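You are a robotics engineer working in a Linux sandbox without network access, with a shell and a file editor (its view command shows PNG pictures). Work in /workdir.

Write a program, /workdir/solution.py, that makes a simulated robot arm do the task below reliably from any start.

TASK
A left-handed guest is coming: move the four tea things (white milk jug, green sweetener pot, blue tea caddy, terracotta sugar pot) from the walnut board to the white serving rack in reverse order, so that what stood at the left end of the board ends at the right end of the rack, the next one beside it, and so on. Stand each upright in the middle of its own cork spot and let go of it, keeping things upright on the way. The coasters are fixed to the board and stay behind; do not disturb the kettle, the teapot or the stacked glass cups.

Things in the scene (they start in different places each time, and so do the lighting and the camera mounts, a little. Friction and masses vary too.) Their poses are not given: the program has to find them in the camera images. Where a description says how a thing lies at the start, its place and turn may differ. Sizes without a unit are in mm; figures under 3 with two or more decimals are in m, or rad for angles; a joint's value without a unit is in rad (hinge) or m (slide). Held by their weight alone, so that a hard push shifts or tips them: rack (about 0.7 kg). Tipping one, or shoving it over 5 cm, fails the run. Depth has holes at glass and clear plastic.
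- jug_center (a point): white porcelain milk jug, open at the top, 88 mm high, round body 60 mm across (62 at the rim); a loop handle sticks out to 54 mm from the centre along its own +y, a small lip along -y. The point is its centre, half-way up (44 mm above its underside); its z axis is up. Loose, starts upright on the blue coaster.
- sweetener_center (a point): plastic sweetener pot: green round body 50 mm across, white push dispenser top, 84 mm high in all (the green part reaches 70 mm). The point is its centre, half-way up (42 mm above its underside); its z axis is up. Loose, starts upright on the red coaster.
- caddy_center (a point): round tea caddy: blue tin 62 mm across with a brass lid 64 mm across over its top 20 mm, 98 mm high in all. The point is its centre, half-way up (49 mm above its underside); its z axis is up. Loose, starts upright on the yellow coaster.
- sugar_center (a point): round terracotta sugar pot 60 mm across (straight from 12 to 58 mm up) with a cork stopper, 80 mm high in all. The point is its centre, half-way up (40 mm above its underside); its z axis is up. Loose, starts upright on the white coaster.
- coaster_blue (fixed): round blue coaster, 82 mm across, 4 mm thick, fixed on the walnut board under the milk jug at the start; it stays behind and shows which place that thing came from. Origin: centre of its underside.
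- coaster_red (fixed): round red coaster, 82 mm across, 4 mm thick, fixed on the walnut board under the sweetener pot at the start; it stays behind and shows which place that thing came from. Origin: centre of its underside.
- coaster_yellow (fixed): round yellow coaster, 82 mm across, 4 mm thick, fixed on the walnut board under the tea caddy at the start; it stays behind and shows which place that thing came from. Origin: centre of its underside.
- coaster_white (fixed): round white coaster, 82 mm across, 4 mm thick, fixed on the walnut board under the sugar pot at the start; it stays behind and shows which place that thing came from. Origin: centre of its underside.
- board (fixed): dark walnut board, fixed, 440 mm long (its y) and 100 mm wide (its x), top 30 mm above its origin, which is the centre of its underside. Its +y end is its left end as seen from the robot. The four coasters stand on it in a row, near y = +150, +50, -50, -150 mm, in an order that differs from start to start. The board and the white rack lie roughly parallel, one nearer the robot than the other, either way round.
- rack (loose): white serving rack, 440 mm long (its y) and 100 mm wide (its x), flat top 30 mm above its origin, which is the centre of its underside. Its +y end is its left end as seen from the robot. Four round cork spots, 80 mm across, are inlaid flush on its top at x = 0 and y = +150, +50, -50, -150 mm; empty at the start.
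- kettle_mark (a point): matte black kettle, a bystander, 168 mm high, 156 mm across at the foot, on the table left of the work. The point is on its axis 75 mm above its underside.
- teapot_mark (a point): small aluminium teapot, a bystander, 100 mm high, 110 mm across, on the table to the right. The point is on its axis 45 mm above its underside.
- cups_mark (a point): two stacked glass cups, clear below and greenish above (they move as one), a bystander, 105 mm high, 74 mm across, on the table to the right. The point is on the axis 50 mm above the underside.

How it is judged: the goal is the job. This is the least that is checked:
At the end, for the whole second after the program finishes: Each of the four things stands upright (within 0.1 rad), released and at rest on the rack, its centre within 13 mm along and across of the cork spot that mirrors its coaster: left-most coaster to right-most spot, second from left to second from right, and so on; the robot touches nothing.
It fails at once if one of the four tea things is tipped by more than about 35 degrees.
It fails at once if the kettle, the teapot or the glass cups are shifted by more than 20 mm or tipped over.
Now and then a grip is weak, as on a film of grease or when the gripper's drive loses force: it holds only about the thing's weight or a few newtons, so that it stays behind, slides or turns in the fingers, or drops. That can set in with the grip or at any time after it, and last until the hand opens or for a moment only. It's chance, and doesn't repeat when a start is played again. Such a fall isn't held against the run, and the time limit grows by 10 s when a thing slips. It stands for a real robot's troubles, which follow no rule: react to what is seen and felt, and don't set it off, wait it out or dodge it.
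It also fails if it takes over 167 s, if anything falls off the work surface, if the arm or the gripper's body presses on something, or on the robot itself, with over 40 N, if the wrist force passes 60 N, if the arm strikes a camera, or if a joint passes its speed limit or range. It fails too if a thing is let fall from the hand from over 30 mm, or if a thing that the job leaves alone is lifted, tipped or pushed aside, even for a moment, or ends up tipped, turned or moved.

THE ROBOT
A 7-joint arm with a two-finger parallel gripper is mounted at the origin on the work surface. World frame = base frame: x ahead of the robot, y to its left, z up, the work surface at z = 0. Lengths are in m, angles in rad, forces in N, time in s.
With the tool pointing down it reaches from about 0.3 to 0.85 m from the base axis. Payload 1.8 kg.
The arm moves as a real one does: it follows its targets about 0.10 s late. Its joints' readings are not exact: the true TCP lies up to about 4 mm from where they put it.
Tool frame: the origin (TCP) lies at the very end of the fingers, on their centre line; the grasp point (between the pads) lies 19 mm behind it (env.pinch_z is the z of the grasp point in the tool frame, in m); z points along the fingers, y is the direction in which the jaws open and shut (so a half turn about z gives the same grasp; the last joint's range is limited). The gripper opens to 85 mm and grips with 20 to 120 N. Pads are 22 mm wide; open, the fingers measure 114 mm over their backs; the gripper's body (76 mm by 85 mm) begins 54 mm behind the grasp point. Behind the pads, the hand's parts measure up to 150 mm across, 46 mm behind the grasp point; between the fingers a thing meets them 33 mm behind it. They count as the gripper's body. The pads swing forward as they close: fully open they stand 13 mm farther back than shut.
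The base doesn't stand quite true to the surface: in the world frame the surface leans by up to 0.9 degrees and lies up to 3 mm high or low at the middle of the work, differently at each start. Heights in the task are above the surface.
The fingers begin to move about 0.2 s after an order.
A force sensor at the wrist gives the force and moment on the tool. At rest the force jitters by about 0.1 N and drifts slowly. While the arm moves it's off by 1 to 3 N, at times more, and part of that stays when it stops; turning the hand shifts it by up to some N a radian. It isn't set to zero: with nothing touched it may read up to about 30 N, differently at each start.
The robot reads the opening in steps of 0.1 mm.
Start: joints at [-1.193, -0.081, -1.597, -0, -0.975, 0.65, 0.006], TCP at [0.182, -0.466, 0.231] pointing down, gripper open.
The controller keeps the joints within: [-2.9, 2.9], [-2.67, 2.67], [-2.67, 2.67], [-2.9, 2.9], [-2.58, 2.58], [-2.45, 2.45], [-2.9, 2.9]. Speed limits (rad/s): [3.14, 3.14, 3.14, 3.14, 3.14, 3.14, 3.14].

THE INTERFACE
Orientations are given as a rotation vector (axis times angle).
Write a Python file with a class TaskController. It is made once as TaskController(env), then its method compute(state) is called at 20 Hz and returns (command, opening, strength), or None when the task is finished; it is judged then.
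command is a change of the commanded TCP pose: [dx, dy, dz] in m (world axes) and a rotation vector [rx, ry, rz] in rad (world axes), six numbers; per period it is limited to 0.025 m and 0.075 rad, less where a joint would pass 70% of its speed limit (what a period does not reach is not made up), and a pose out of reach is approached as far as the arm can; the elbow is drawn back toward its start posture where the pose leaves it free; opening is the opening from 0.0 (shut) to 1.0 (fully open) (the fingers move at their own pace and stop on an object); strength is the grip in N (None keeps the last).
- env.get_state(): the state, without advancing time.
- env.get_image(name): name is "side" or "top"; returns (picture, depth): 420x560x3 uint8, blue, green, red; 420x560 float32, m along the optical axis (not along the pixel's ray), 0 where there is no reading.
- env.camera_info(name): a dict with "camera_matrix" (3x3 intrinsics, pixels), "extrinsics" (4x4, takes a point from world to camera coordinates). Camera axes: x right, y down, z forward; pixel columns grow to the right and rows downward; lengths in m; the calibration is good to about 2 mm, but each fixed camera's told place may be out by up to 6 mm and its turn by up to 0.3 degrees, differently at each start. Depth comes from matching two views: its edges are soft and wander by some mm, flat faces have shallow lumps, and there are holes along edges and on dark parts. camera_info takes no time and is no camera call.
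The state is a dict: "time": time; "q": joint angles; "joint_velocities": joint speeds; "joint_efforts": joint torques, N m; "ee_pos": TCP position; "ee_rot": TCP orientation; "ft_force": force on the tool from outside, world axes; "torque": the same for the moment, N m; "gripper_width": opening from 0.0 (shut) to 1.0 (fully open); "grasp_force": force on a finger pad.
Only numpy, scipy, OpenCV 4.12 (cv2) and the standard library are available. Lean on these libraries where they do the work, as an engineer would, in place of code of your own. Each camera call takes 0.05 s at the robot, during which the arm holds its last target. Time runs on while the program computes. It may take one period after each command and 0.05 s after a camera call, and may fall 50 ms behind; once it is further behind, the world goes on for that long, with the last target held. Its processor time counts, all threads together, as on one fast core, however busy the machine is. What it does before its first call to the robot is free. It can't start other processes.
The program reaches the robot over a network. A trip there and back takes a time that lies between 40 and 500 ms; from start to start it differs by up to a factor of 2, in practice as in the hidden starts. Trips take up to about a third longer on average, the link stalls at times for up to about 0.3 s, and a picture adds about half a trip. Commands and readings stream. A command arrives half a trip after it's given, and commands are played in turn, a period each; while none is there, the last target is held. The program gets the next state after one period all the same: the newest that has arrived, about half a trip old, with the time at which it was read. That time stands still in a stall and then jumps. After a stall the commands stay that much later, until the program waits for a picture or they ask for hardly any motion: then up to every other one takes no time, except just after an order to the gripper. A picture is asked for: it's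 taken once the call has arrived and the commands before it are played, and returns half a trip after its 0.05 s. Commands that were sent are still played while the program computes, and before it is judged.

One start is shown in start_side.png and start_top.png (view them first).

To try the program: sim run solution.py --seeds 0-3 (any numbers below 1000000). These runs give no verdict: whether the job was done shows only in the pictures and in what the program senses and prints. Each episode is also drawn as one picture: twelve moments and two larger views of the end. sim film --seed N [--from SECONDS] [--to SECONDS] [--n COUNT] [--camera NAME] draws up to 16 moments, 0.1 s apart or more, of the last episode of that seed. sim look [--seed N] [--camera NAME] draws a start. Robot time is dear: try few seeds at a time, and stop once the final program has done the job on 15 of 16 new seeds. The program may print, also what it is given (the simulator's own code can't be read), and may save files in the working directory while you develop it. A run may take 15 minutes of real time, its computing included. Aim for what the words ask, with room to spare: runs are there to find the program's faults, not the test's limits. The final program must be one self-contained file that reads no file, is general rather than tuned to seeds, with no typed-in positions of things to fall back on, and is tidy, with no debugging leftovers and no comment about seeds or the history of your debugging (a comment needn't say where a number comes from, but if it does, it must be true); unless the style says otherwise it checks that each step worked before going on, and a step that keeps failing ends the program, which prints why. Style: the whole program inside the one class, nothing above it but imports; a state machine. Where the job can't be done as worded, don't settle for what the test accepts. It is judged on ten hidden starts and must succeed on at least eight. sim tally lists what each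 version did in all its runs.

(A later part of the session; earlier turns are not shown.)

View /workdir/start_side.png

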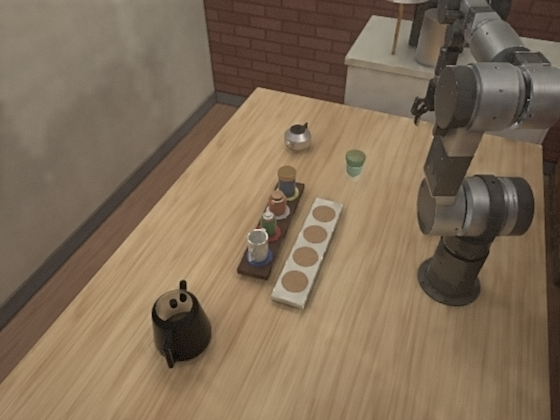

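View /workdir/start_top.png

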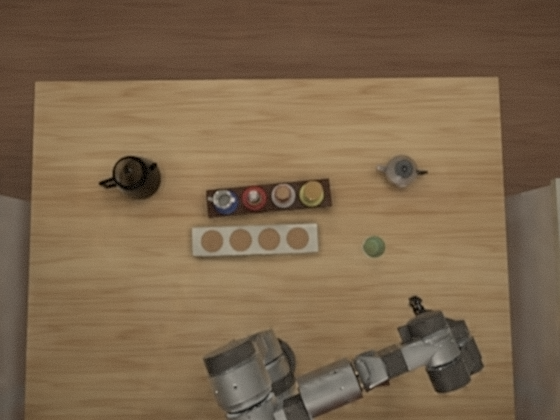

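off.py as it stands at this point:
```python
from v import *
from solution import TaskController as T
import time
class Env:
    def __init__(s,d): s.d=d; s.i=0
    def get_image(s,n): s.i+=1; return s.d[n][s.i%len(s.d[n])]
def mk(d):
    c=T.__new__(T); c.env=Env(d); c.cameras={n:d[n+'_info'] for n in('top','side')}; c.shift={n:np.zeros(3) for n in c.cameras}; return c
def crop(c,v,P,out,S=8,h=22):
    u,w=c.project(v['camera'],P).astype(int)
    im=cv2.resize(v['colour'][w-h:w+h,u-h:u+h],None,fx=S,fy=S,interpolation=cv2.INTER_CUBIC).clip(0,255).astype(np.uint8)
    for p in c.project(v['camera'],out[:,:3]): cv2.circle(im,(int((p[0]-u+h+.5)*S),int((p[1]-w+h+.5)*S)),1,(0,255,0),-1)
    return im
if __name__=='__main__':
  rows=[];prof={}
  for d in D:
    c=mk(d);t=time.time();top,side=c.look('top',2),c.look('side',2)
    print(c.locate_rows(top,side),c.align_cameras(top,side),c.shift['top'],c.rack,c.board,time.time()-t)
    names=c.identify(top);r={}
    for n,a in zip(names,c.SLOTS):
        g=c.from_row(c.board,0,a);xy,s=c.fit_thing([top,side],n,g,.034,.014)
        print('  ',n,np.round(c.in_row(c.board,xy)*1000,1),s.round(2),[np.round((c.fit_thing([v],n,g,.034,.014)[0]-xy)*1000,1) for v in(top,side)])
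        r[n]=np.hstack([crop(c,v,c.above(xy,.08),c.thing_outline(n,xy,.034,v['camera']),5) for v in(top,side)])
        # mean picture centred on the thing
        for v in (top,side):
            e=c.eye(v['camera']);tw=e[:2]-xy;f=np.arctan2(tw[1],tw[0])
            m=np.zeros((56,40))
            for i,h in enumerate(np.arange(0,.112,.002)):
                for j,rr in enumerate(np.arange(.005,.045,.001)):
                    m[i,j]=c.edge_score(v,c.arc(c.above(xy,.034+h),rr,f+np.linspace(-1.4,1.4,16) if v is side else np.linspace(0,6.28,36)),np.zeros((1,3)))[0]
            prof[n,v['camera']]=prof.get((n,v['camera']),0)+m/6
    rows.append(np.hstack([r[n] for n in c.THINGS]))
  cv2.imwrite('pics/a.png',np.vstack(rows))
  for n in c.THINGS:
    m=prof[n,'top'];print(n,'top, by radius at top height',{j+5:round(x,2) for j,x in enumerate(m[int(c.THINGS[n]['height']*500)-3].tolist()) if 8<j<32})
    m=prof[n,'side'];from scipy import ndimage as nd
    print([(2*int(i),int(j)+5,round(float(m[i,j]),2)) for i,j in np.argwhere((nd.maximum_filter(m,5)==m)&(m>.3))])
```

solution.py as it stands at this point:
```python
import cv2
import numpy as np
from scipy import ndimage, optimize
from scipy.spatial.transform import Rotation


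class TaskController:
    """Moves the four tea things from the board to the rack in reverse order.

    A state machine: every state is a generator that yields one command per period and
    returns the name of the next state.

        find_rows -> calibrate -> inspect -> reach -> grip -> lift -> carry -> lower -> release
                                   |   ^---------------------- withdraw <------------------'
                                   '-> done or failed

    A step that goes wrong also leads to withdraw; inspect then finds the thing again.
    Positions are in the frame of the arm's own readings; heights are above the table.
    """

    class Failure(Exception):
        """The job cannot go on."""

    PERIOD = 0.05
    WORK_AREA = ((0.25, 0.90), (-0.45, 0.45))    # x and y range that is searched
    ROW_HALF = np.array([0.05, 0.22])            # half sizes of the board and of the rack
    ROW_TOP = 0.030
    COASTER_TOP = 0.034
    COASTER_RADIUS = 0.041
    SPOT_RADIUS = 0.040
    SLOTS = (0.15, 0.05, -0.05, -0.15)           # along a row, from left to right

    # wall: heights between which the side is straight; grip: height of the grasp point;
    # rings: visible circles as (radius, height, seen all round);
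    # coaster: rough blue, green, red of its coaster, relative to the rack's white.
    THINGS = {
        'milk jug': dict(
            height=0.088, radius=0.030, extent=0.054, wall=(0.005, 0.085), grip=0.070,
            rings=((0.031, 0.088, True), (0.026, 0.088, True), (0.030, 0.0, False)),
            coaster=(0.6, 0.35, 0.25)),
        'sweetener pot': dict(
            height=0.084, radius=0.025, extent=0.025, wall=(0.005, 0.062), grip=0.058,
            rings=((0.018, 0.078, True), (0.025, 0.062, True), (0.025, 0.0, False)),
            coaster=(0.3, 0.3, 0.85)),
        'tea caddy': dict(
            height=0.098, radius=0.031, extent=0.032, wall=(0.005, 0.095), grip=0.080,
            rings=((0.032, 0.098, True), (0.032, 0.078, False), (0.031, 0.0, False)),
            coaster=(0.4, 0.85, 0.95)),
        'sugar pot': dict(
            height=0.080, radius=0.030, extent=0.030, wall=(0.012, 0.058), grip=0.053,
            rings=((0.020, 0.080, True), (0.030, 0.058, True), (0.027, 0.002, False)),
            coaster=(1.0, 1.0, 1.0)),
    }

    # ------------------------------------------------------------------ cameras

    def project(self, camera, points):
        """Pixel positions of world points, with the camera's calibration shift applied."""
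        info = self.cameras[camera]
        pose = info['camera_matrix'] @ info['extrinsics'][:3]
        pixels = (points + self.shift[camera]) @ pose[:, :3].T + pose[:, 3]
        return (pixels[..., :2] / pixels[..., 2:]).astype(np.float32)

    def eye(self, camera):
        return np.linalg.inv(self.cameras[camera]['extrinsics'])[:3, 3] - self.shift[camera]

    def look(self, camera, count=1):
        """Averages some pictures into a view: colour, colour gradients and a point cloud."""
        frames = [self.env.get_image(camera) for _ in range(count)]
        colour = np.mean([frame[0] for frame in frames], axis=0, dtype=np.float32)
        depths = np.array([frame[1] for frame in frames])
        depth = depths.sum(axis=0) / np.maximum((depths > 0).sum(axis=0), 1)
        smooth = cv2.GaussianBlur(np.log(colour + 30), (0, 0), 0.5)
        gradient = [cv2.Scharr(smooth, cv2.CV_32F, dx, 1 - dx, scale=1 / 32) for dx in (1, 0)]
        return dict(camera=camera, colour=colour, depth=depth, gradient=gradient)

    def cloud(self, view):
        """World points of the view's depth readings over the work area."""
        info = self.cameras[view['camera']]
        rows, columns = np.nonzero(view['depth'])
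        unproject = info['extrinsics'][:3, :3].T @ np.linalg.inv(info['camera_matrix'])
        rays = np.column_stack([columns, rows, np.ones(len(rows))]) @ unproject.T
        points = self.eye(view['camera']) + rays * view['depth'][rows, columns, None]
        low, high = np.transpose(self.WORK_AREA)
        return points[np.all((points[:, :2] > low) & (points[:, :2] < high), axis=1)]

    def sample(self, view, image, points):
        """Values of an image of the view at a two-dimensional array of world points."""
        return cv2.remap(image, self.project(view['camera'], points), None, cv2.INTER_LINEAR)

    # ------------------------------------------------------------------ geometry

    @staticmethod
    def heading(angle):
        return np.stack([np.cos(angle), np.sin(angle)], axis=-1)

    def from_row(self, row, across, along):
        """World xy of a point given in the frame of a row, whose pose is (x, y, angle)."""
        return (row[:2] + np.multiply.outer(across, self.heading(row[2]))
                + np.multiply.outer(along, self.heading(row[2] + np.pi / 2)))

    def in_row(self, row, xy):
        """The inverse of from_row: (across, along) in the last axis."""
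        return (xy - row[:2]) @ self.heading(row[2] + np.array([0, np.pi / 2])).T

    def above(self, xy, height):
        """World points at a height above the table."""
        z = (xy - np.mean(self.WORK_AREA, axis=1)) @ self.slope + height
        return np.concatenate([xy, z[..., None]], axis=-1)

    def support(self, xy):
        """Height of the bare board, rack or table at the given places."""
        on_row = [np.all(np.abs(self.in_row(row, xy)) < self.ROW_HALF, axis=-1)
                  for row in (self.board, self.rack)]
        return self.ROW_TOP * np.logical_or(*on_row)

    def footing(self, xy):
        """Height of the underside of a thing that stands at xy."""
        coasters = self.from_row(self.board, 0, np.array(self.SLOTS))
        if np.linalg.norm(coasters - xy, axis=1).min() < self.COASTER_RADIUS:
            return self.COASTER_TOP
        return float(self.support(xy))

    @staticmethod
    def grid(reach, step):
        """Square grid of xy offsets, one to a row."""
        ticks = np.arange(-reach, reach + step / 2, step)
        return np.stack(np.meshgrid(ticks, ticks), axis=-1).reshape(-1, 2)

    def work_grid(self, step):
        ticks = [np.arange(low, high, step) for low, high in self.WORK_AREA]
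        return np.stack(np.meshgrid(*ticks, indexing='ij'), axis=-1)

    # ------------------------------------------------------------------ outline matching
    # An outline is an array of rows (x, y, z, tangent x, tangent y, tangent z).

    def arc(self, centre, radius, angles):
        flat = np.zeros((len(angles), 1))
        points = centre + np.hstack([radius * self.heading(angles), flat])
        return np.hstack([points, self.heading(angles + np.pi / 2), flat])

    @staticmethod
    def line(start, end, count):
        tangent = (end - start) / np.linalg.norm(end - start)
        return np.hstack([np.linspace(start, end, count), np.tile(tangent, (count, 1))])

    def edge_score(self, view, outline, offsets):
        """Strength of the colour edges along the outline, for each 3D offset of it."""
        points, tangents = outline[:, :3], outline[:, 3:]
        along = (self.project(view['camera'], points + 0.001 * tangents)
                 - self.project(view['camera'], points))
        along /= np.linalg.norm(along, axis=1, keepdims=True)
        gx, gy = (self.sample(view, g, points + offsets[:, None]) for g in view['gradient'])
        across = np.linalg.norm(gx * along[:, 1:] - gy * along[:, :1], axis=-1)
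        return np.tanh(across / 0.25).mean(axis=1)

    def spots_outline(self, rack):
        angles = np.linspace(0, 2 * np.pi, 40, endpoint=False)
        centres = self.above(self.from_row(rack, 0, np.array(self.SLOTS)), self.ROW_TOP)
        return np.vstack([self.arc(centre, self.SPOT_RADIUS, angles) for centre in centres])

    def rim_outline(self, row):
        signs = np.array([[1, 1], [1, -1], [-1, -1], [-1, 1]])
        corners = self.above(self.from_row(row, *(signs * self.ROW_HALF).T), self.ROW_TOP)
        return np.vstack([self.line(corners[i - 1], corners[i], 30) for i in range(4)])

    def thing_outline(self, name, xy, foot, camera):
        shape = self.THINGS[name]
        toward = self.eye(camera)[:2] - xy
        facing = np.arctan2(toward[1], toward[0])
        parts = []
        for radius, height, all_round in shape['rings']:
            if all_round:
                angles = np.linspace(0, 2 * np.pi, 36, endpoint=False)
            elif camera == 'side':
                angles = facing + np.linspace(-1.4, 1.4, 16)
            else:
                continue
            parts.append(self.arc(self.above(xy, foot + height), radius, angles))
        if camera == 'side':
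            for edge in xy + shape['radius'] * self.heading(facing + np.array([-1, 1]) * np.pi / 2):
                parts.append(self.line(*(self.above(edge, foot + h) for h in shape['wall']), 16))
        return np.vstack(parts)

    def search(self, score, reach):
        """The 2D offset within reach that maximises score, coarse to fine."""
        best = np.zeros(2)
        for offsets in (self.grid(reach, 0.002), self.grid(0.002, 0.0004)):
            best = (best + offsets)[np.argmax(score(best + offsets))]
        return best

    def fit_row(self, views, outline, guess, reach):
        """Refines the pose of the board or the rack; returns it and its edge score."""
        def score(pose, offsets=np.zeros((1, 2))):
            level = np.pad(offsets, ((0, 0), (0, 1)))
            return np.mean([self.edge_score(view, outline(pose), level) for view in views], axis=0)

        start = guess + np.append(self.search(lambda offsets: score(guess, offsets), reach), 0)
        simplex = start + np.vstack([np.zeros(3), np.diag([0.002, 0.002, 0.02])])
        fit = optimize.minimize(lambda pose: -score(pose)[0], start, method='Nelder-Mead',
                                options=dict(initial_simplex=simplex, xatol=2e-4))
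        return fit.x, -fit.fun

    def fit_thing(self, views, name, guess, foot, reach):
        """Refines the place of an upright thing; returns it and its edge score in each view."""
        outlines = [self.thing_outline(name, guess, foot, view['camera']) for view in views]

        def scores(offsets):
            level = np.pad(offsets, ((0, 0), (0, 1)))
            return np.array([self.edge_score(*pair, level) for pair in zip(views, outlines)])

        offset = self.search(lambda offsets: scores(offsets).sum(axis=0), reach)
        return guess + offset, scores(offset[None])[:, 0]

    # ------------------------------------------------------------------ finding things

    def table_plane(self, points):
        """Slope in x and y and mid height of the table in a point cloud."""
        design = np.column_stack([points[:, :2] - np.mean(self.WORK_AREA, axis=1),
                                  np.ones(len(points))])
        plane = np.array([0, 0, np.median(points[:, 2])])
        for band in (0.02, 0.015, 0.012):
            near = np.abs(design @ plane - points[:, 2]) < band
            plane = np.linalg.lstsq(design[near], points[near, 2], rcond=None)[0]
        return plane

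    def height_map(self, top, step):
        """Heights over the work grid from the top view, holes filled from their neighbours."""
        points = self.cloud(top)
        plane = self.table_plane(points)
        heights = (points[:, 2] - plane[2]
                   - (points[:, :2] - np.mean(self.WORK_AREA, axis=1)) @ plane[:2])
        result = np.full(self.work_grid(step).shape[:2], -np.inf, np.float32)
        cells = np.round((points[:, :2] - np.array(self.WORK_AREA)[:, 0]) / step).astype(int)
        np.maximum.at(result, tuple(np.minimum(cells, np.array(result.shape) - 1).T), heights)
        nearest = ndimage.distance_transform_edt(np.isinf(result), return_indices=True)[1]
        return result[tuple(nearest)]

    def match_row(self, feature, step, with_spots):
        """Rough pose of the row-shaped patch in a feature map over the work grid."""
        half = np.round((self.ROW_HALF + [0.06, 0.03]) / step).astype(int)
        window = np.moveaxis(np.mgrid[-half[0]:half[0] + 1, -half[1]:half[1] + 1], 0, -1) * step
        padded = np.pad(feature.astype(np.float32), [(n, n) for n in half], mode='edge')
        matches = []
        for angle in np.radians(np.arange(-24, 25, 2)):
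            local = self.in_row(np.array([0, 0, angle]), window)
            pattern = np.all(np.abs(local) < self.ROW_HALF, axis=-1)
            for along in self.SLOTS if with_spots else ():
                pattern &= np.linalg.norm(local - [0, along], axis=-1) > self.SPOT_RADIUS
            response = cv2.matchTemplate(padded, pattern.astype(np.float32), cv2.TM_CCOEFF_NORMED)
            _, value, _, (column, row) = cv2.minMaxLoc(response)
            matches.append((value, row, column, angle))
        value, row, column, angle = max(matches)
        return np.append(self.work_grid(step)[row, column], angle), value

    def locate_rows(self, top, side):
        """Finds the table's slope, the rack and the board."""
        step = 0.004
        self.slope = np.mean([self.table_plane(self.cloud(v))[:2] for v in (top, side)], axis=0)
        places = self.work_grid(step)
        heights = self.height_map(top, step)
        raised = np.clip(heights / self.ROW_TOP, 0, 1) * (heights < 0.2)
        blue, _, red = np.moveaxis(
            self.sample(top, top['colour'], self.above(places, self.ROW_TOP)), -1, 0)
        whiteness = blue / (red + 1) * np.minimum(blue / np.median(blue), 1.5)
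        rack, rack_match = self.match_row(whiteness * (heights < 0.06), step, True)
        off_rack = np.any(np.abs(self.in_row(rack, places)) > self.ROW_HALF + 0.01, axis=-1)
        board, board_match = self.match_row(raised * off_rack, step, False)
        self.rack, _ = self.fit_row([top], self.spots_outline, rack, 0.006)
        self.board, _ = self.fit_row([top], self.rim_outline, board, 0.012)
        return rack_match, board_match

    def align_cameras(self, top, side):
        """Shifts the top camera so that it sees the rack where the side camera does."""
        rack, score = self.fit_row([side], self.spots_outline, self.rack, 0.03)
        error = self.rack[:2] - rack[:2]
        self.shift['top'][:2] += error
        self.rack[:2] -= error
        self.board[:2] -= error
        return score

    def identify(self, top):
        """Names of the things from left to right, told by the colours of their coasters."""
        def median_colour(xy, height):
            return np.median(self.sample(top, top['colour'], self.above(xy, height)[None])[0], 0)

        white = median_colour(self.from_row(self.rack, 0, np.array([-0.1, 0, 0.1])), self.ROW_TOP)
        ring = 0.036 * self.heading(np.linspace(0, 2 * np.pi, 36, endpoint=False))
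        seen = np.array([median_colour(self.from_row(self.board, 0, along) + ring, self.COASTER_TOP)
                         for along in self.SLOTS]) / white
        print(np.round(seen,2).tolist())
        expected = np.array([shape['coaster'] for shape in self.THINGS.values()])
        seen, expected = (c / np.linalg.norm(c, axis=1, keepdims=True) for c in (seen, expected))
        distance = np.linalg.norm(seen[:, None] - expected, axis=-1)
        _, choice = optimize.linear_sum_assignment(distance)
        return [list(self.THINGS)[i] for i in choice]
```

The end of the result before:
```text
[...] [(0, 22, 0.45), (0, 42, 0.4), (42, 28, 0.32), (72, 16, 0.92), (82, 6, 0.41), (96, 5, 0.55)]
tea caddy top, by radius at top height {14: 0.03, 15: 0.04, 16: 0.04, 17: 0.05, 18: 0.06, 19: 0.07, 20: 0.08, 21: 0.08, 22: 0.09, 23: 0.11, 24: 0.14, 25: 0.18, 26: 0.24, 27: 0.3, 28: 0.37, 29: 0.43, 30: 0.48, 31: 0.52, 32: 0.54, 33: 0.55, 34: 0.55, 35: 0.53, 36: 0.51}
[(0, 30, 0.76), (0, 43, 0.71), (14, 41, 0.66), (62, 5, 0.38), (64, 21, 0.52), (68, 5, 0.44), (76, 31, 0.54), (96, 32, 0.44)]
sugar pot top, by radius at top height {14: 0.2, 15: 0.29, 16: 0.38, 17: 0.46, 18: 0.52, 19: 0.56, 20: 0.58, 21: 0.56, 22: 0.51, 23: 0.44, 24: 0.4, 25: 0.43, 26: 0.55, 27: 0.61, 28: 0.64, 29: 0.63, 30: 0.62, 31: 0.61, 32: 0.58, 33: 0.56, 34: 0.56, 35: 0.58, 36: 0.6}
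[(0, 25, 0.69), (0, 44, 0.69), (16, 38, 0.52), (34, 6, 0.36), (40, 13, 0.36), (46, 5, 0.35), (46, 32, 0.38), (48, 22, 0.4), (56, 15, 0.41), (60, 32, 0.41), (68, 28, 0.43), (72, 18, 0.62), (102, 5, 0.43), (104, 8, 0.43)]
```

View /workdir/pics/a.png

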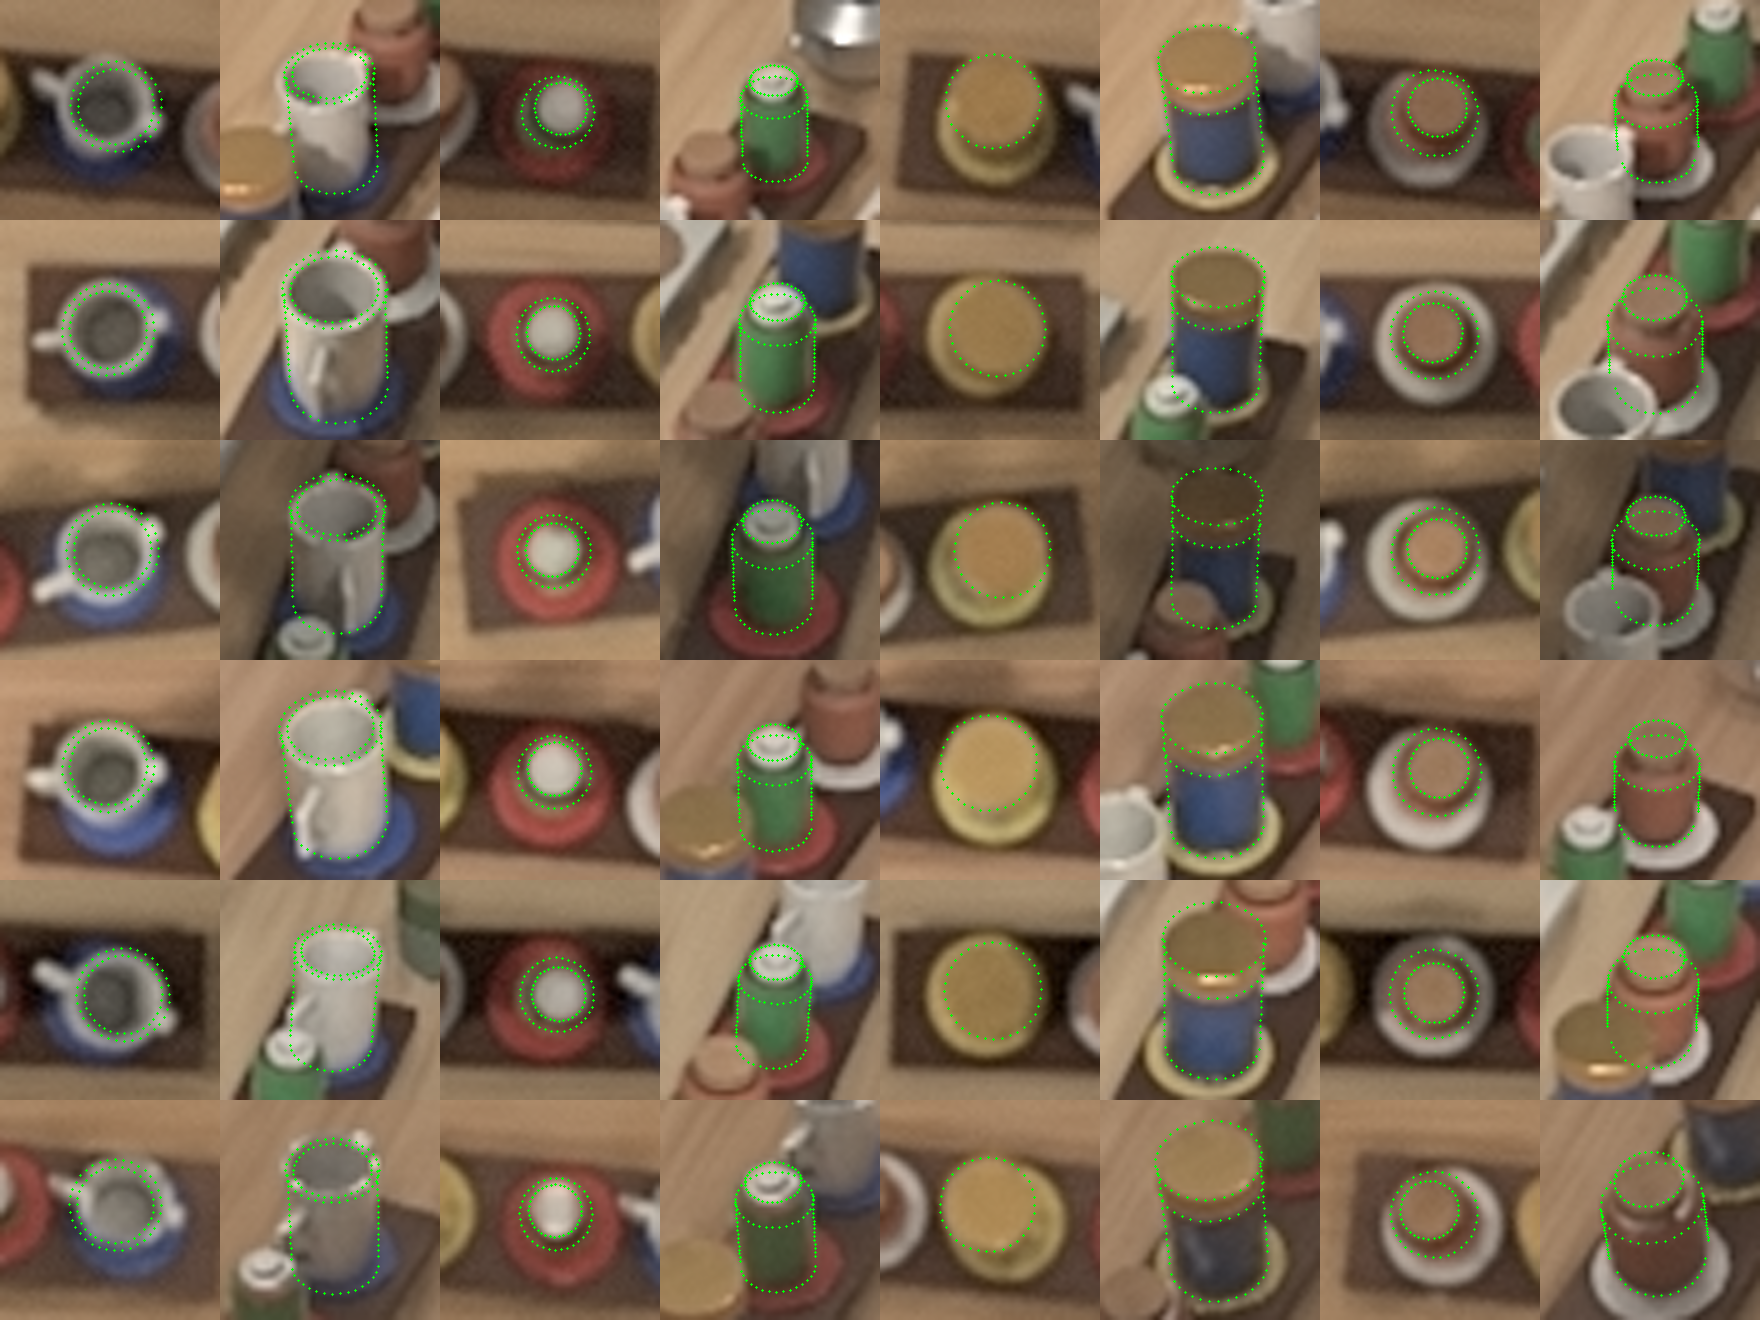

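```bash
cd /workdir; python3 - <<'E'
import re
s=open('solution.py').read()
a=s.index("    # wall: heights between"); b=s.index("    # ------------------------------------------------------------------ cameras")
s=s[:a]+'''    # A tint weighs the logarithms of blue, green and red; it is high on the colour it names.
    TINTS = dict(white=(1, 0, -0.3), dark=(-0.33, -0.33, -0.33), green=(-0.3, 1.3, -1),
                 blue=(1, 0, -1), brass=(-1.5, 1, 0.5), terracotta=(0, -1.5, 1.2),
                 cork=(-1, 0, 0.5), stopper=(0, 1.5, -0.7))

    # extent: reach of the widest part; wall: heights between which the side is straight;
    # grip: height of the grasp point; tint: of the wall;
    # rings: circles as (radius, height, tint inside, part seen from the top, from the side).
    THINGS = {
        'milk jug': dict(
            height=0.088, radius=0.030, extent=0.054, wall=(0.005, 0.085), grip=0.070,
            tint='white', rings=((0.033, 0.088, 'white', 'all', 'far'),
                                 (0.025, 0.088, 'dark', 'all', 'all'),
                                 (0.029, 0.0, 'white', None, 'near'))),
        'sweetener pot': dict(
            height=0.084, radius=0.025, extent=0.025, wall=(0.005, 0.060), grip=0.058,
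            tint='green', rings=((0.017, 0.074, 'white', 'all', 'all'),
                                 (0.025, 0.055, 'green', 'all', None),
                                 (0.024, 0.0, 'green', None, 'near'))),
        'tea caddy': dict(
            height=0.098, radius=0.031, extent=0.032, wall=(0.005, 0.075), grip=0.080,
            tint='blue', rings=((0.032, 0.098, 'brass', 'all', 'far'),
                                (0.032, 0.078, 'brass', None, 'near'),
                                (0.031, 0.0, 'blue', None, 'near'))),
        'sugar pot': dict(
            height=0.080, radius=0.030, extent=0.030, wall=(0.012, 0.058), grip=0.053,
            tint='terracotta', rings=((0.020, 0.078, 'stopper', 'all', 'near'),
                                      (0.030, 0.050, 'terracotta', 'all', None),
                                      (0.026, 0.002, 'terracotta', None, 'near'))),
    }

'''+s[b:]
a=s.index("    # An outline is"); b=s.index("    def search(")
s=s[:a]+'''    # An outline is an array of rows (point, tangent, tint), three numbers each.
    # It runs anticlockwise in the picture around the region that has the tint.

    def arc(self, centre, radius, angles, tint):
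        flat = np.zeros((len(angles), 1))
        points = centre + np.hstack([radius * self.heading(angles), flat])
        tangents = np.hstack([self.heading(angles + np.pi / 2), flat])
        return np.hstack([points, tangents, np.tile(self.TINTS[tint], (len(angles), 1))])

    def line(self, start, end, count, tint):
        tangent = (end - start) / np.linalg.norm(end - start)
        return np.hstack([np.linspace(start, end, count),
                          np.tile([*tangent, *self.TINTS[tint]], (count, 1))])

    def edge_score(self, view, outline, offsets):
        """How well the picture shows the outline (-1 to 1), for each 3D offset of it."""
        points, tangents, tints = np.split(outline, 3, axis=1)
        along = (self.project(view['camera'], points + 0.001 * tangents)
                 - self.project(view['camera'], points))
        along /= np.linalg.norm(along, axis=1, keepdims=True)
        gx, gy = (self.sample(view, g, points + offsets[:, None]) for g in view['gradient'])
        inward = np.einsum('mnc,nc->mn', gx * along[:, 1:] - gy * along[:, :1], tints)
        return np.tanh(inward / 0.25).mean(axis=1)

    def spots_outline(self, rack):
        angles = np.linspace(0, 2 * np.pi, 40, endpoint=False)
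        centres = self.above(self.from_row(rack, 0, np.array(self.SLOTS)), self.ROW_TOP)
        return np.vstack([self.arc(c, self.SPOT_RADIUS, angles, 'cork') for c in centres])

    def board_outline(self, board):
        signs = np.array([[1, 1], [-1, 1], [-1, -1], [1, -1]])
        corners = self.above(self.from_row(board, *(signs * self.ROW_HALF).T), self.ROW_TOP)
        return np.vstack([self.line(corners[i - 1], corners[i], 30, 'dark') for i in range(4)])

    def thing_outline(self, name, xy, foot, camera):
        shape = self.THINGS[name]
        toward = self.eye(camera)[:2] - xy
        facing = np.arctan2(toward[1], toward[0])
        near = facing + np.linspace(-1.4, 1.4, 16)
        spans = dict(near=near, far=near + np.pi, all=np.append(near, near + np.pi))
        parts = []
        for radius, height, tint, from_top, from_side in shape['rings']:
            span = from_top if camera == 'top' else from_side
            if span:
                parts.append(self.arc(self.above(xy, foot + height), radius, spans[span], tint))
        if camera == 'side':
            for side in (-1, 1):
                edge = xy + shape['radius'] * self.heading(facing + side * np.pi / 2)
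                start, end = (self.above(edge, foot + h) for h in shape['wall'][::side])
                parts.append(self.line(start, end, 16, shape['tint']))
        return np.vstack(parts)

'''+s[b:]
s=s.replace('rim_outline','board_outline')
a=s.index("    def identify(")
s=s[:a]+'''    def identify(self, views):
        """Names and places of the things on the board, from left to right."""
        fits = [[self.fit_thing(views, name, self.from_row(self.board, 0, along),
                                self.COASTER_TOP, 0.016) for name in self.THINGS]
                for along in self.SLOTS]
        scores = np.array([[score.mean() for _, score in slot] for slot in fits])
        print(scores.round(2))
        return [list(self.THINGS)[k] for k in optimize.linear_sum_assignment(-scores)[1]]
'''
open('solution.py','w').write(s)
s=open('off.py').read()
s=s.replace("c.identify(top)","c.identify([top,side])")
a=s.index("        # mean picture");b=s.index("    rows.append")
s=s[:a]+s[b:]; s=s[:s.index("  for n in c.THINGS:\n    m=prof")]
open('off.py','w').write(s)
E
python3 off.py
```

View /workdir/pics/a.png

```text
(0.8532018065452576, 0.9349262714385986) 0.49931574319625793 [-0.00103675 -0.00684     0.        ] [ 0.54540938 -0.06108606 -0.0898867 ] [ 0.6748783  -0.10963683 -0.08211627] 0.3223600387573242
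[[0.07 0.05 0.16 0.07]
 [0.38 0.11 0.1  0.09]
 [0.1  0.05 0.07 0.25]
 [0.05 0.45 0.03 0.04]]
   tea caddy [ -8.2 146.9] [0.15 0.18] [array([-3.2,  0. ]), array([3.6, 2.4])]
   milk jug [ 1.9 51. ] [0.46 0.3 ] [array([-0.4, -0.4]), array([0.4, 0.4])]
   sugar pot [  5. -52.] [0.28 0.23] [array([ 1.2, -1.2]), array([-1.2,  3.2])]
   sweetener pot [  -0.8 -144.9] [0.48 0.42] [array([0., 0.]), array([ 0. , -0.4])]
(0.8675939440727234, 0.9271344542503357) 0.4810110071402088 [-0.00068052 -0.0019738   0.        ] [ 0.65948119  0.00517285 -0.06973973] [0.49835813 0.00225402 0.02147931] 0.26003241539001465
[[0.44 0.09 0.05 0.05]
 [0.08 0.08 0.08 0.24]
 [0.05 0.47 0.03 0.05]
 [0.13 0.06 0.2  0.08]]
   milk jug [ -1.9 153.6] [0.52 0.37] [array([ 0. , -0.8]), array([0.4, 0.8])]
   sugar pot [ 1.6 51.2] [0.32 0.16] [array([ 0. , -0.4]), array([3.6, 3.6])]
   sweetener pot [  0. -50.] [0.5  0.44] [array([-0.4,  0.8]), array([ 0.4, -0.8])]
   tea caddy [  -4.3 -143.9] [0.17 0.23] [array([0. , 0.4]), array([ 0.4, -2. ])]
(0.9093690514564514, 0.94126296043396) 0.42963379075303954 [-0.00215419  0.01189841  0.        ] [ 0.70900543 -0.01390492 -0.0170584 ] [ 0.52403111 -0.06128771  0.08681569] 0.23876690864562988
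[[0.04 0.48 0.04 0.06]
 [0.37 0.1  0.06 0.08]
 [0.13 0.07 0.07 0.27]
 [0.11 0.06 0.16 0.07]]
   sweetener pot [ -3.7 149.1] [0.5  0.47] [array([-0.8,  0. ]), array([ 1.2, -0.4])]
   milk jug [ 2.7 49. ] [0.42 0.32] [array([-0.4, -1.2]), array([0., 2.])]
   sugar pot [ -0.3 -54. ] [0.34 0.2 ] [array([0., 0.]), array([1.6, 2. ])]
   tea caddy [   5.3 -154.1] [0.16 0.17] [array([2., 0.]), array([-2.4,  4. ])]
(0.8846383690834045, 0.9381327629089355) 0.4709925123764659 [ 0.00874643 -0.00102389  0.        ] [0.43346753 0.04491701 0.04251423] [ 0.61079323 -0.02066961 -0.10111437] 0.2457578182220459
[[0.36 0.11 0.09 0.08]
 [0.12 0.09 0.18 0.08]
 [0.08 0.48 0.04 0.05]
 [0.16 0.05 0.06 0.28]]
   milk jug [  6.2 155.9] [0.44 0.29] [array([ 0.4, -0.8]), array([-1.2,  1.2])]
   tea caddy [ 1.8 39.7] [0.12 0.23] [array([ 4.4, 19.2]), array([-4.,  6.])]
   sweetener pot [  2.2 -51.4] [0.51 0.45] [array([0., 0.]), array([0., 0.])]
   sugar pot [   1.6 -149.4] [0.26 0.3 ] [array([ 0.4, -1.6]), array([0. , 2.4])]
(0.8851399421691895, 0.9277833104133606) 0.4431074013612938 [-0.00178534 -0.002318    0.        ] [ 0.59821721 -0.00487517 -0.09326802] [ 0.42414878 -0.11550103 -0.04727   ] 0.23697185516357422
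[[0.13 0.08 0.2  0.06]
 [0.09 0.07 0.09 0.27]
 [0.08 0.45 0.05 0.03]
 [0.35 0.12 0.09 0.06]]
   tea caddy [ -0.2 146.4] [0.16 0.24] [array([0., 0.]), array([-2. , -1.6])]
   sugar pot [ 1.4 53.7] [0.35 0.2 ] [array([ 0. , -0.4]), array([0. , 5.6])]
   sweetener pot [  1.3 -51.1] [0.48 0.43] [array([-0.8,  0.4]), array([ 0.4, -1.6])]
   milk jug [  -4.3 -143.8] [0.47 0.23] [array([-0.4,  0. ]), array([1.2, 0.4])]
(0.9170995354652405, 0.9140729308128357) 0.49136045468662887 [-0.00399076 -0.00308557  0.        ] [ 0.43037124  0.07890843 -0.06848675] [ 0.61155392  0.07701167 -0.08777539] 0.25139379501342773
[[0.11 0.06 0.06 0.28]
 [0.06 0.06 0.13 0.09]
 [0.06 0.41 0.03 0.14]
 [0.21 0.07 0.04 0.05]]
   sugar pot [  0.8 150.5] [0.25 0.3 ] [array([-0.4, -0.4]), array([-0.4,  0.8])]
   tea caddy [ 3.9 65.2] [0.14 0.13] [array([-14. , -19.2]), array([-13.2,  -7.6])]
   sweetener pot [  4.5 -50.4] [0.46 0.37] [array([-0.8,  0. ]), array([ 0.4, -0.4])]
   milk jug [   4.4 -145.2] [0.24 0.19] [array([-1.6,  0. ]), array([0.8, 0.8])]
```

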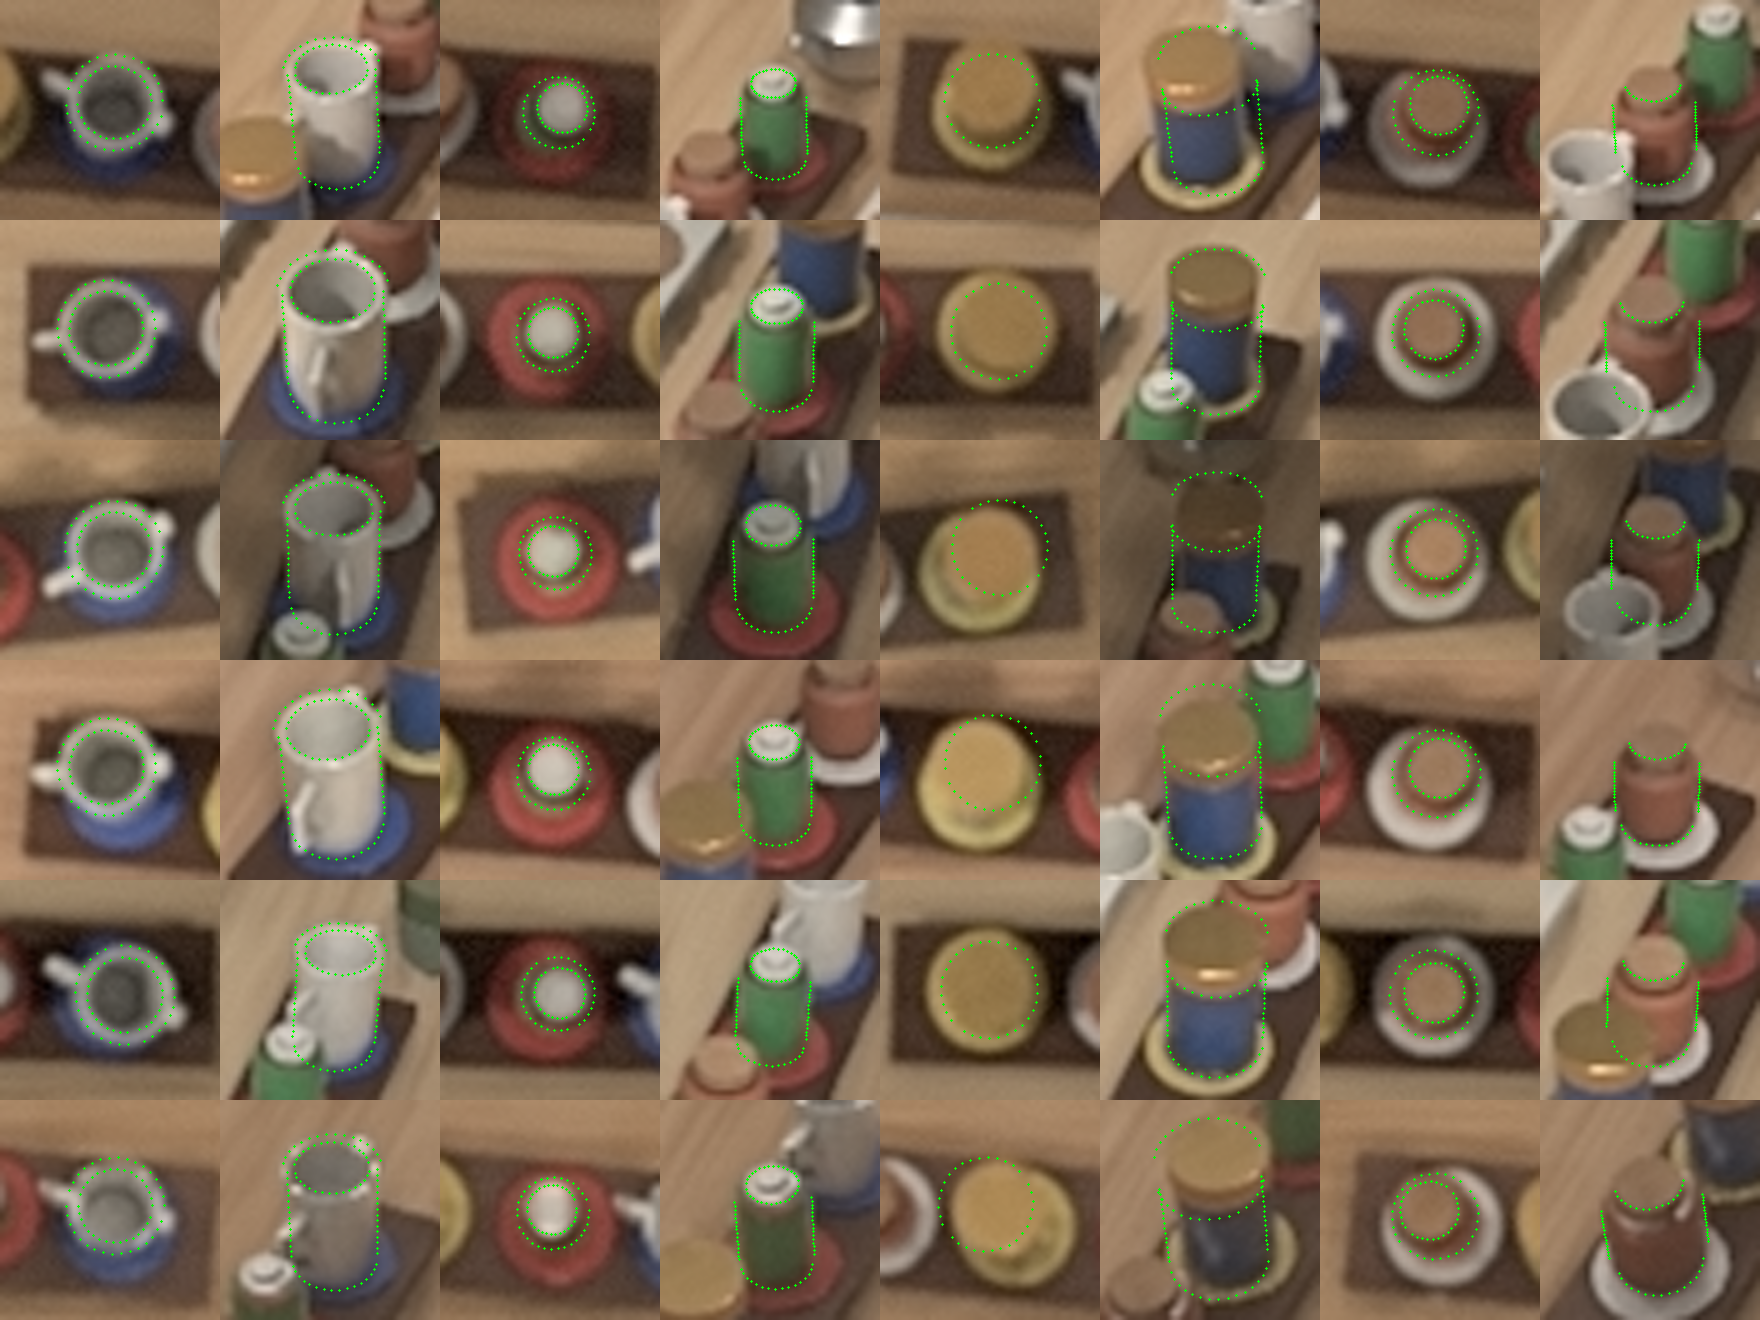

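```bash
cd /workdir; python3 - <<'E'
s=open('solution.py').read()
s=s.replace("blue=(1, 0, -1), brass=(-1.5, 1, 0.5), terracotta=(0, -1.5, 1.2),","blue=(0.5, -0.2, -1), brass=(-0.5, 0.2, 1), terracotta=(-0.2, -1.3, 0.8),")
s=s.replace("stopper=(0, 1.5, -0.7)","stopper=(0, 1.5, -0.5)")
s=s.replace("""((0.032, 0.098, 'brass', 'all', 'far'),
                                (0.032, 0.078, 'brass', None, 'near'),""","""((0.032, 0.098, 'brass', 'near', None),
                                (0.032, 0.078, 'brass', None, 'near'),""")
open('solution.py','w').write(s)
s=open('off.py').read()
s=s.replace("        r[n]=np","""        P=c.cloud(top);P[:,2]-=c.table_plane(P)[2]+(P[:,:2]-[.575,0])@c.slope;k=(np.linalg.norm(P[:,:2]-g,axis=1)<.05)&(P[:,2]>.034+.05);print('       depth',np.round((P[k,:2].mean(0)-xy)*1000,1))
        r[n]=np""")
open('off.py','w').write(s)
E
python3 off.py
```

View /workdir/pics/a.png

```text
(0.8532018065452576, 0.9349262714385986) 0.49931574319625793 [-0.00103675 -0.00684     0.        ] [ 0.54540938 -0.06108606 -0.0898867 ] [ 0.6748783  -0.10963683 -0.08211627] 0.3808865547180176
[[0.07 0.05 0.29 0.12]
 [0.38 0.11 0.38 0.09]
 [0.1  0.05 0.19 0.27]
 [0.05 0.45 0.21 0.08]]
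   tea caddy [  5.4 148. ] [0.28 0.3 ] [array([-1.2, -1.2]), array([0.4, 1.6])]
       depth [-5.3  2.2]
   milk jug [ 1.9 51. ] [0.46 0.3 ] [array([-0.4, -0.4]), array([0.4, 0.4])]
       depth [12.7 -3.9]
   sugar pot [  5.8 -52.3] [0.3  0.23] [array([ 2. , -2.4]), array([-8.4, -2.8])]
       depth [2.  3.5]
   sweetener pot [  -0.8 -144.9] [0.48 0.42] [array([0., 0.]), array([ 0. , -0.4])]
       depth [ 3.  -5.4]
(0.8675939440727234, 0.9271344542503357) 0.4810110071402088 [-0.00068052 -0.0019738   0.        ] [ 0.65948119  0.00517285 -0.06973973] [0.49835813 0.00225402 0.02147931] 0.34829163551330566
[[0.44 0.09 0.28 0.07]
 [0.08 0.08 0.21 0.3 ]
 [0.05 0.47 0.18 0.12]
 [0.13 0.06 0.24 0.16]]
   milk jug [ -1.9 153.6] [0.52 0.37] [array([ 0. , -0.8]), array([0.4, 0.8])]
       depth [ 8.6 15.6]
   sugar pot [ 1.6 51.2] [0.42 0.17] [array([-0.4, -0.4]), array([3.6, 3.6])]
       depth [1.2 0.4]
   sweetener pot [  0. -50.] [0.5  0.44] [array([-0.4,  0.8]), array([ 0.4, -0.8])]
       depth [ 3.7 -2.1]
   tea caddy [ -12.1 -134.9] [0.45 0.03] [array([1.6, 0.4]), array([ 16. , -14.4])]
       depth [ 16.2 -13.4]
(0.9093690514564514, 0.94126296043396) 0.42963379075303954 [-0.00215419  0.01189841  0.        ] [ 0.70900543 -0.01390492 -0.0170584 ] [ 0.52403111 -0.06128771  0.08681569] 0.3031020164489746
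[[0.04 0.48 0.15 0.1 ]
 [0.37 0.1  0.23 0.13]
 [0.13 0.07 0.19 0.31]
 [0.11 0.06 0.2  0.09]]
   sweetener pot [ -3.7 149.1] [0.5  0.47] [array([-0.8,  0. ]), array([ 1.2, -0.4])]
       depth [ 4.5 -0.2]
   milk jug [ 2.7 49. ] [0.42 0.32] [array([-0.4, -1.2]), array([0., 2.])]
       depth [ 20.3 -19. ]
   sugar pot [ -0.3 -54. ] [0.41 0.22] [array([0., 0.]), array([2.4, 2. ])]
       depth [2.6 1.1]
   tea caddy [   4.7 -141.6] [0.21 0.18] [array([-20. ,   7.2]), array([-0.4, -4. ])]
       depth [-2.2 -4.9]
(0.8846383690834045, 0.9381327629089355) 0.4709925123764659 [ 0.00874643 -0.00102389  0.        ] [0.43346753 0.04491701 0.04251423] [ 0.61079323 -0.02066961 -0.10111437] 0.24441289901733398
[[0.36 0.11 0.28 0.08]
 [0.12 0.09 0.26 0.1 ]
 [0.08 0.48 0.16 0.07]
 [0.16 0.05 0.11 0.32]]
   milk jug [  6.2 155.9] [0.44 0.29] [array([ 0.4, -0.8]), array([-1.2,  1.2])]
       depth [ 1.3 -1.3]
   tea caddy [-1.2 49.5] [0.16 0.36] [array([ 2.8, -8. ]), array([-1.6,  1.2])]
       depth [-0.3  1.1]
   sweetener pot [  2.2 -51.4] [0.51 0.45] [array([0., 0.]), array([0., 0.])]
       depth [ 7.3 -1.9]
   sugar pot [   1.6 -149.4] [0.29 0.36] [array([ 0. , -1.6]), array([0. , 2.8])]
       depth [-1.4  0.8]
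(0.8851399421691895, 0.9277833104133606) 0.4431074013612938 [-0.00178534 -0.002318    0.        ] [ 0.59821721 -0.00487517 -0.09326802] [ 0.42414878 -0.11550103 -0.04727   ] 0.2573702335357666
[[0.13 0.08 0.31 0.07]
 [0.09 0.07 0.19 0.32]
 [0.08 0.45 0.18 0.08]
 [0.35 0.12 0.23 0.08]]
   tea caddy [ -5.5 140.1] [0.47 0.15] [array([-1.6,  0. ]), array([8. , 7.6])]
       depth [11.6 10.4]
   sugar pot [ 1.8 53.7] [0.43 0.22] [array([-0.4, -0.4]), array([0.4, 6. ])]
       depth [ 0.5 -0. ]
   sweetener pot [  1.3 -51.1] [0.48 0.43] [array([-0.8,  0.4]), array([ 0.4, -1.6])]
       depth [0.4 3.3]
   milk jug [  -4.3 -143.8] [0.47 0.23] [array([-0.4,  0. ]), array([1.2, 0.4])]
       depth [2.1 0.2]
(0.9170995354652405, 0.9140729308128357) 0.49136045468662887 [-0.00399076 -0.00308557  0.        ] [ 0.43037124  0.07890843 -0.06848675] [ 0.61155392  0.07701167 -0.08777539] 0.23585057258605957
[[0.11 0.06 0.2  0.34]
 [0.06 0.06 0.24 0.14]
 [0.06 0.41 0.16 0.19]
 [0.21 0.07 0.29 0.07]]
   sugar pot [  0.7 150.9] [0.3  0.39] [array([-1.6, -1.6]), array([-0.4,  0.8])]
       depth [5.5 2.5]
   tea caddy [ 0.2 57.2] [0.2  0.29] [array([-16.8, -20. ]), array([ 0.8, -2. ])]
       depth [ 1.8 -1.5]
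   sweetener pot [  4.5 -50.4] [0.46 0.37] [array([-0.8,  0. ]), array([ 0.4, -0.4])]
       depth [ 6.5 -1.7]
   milk jug [   4.4 -145.2] [0.24 0.19] [array([-1.6,  0. ]), array([0.8, 0.8])]
       depth [12.8  9. ]
```

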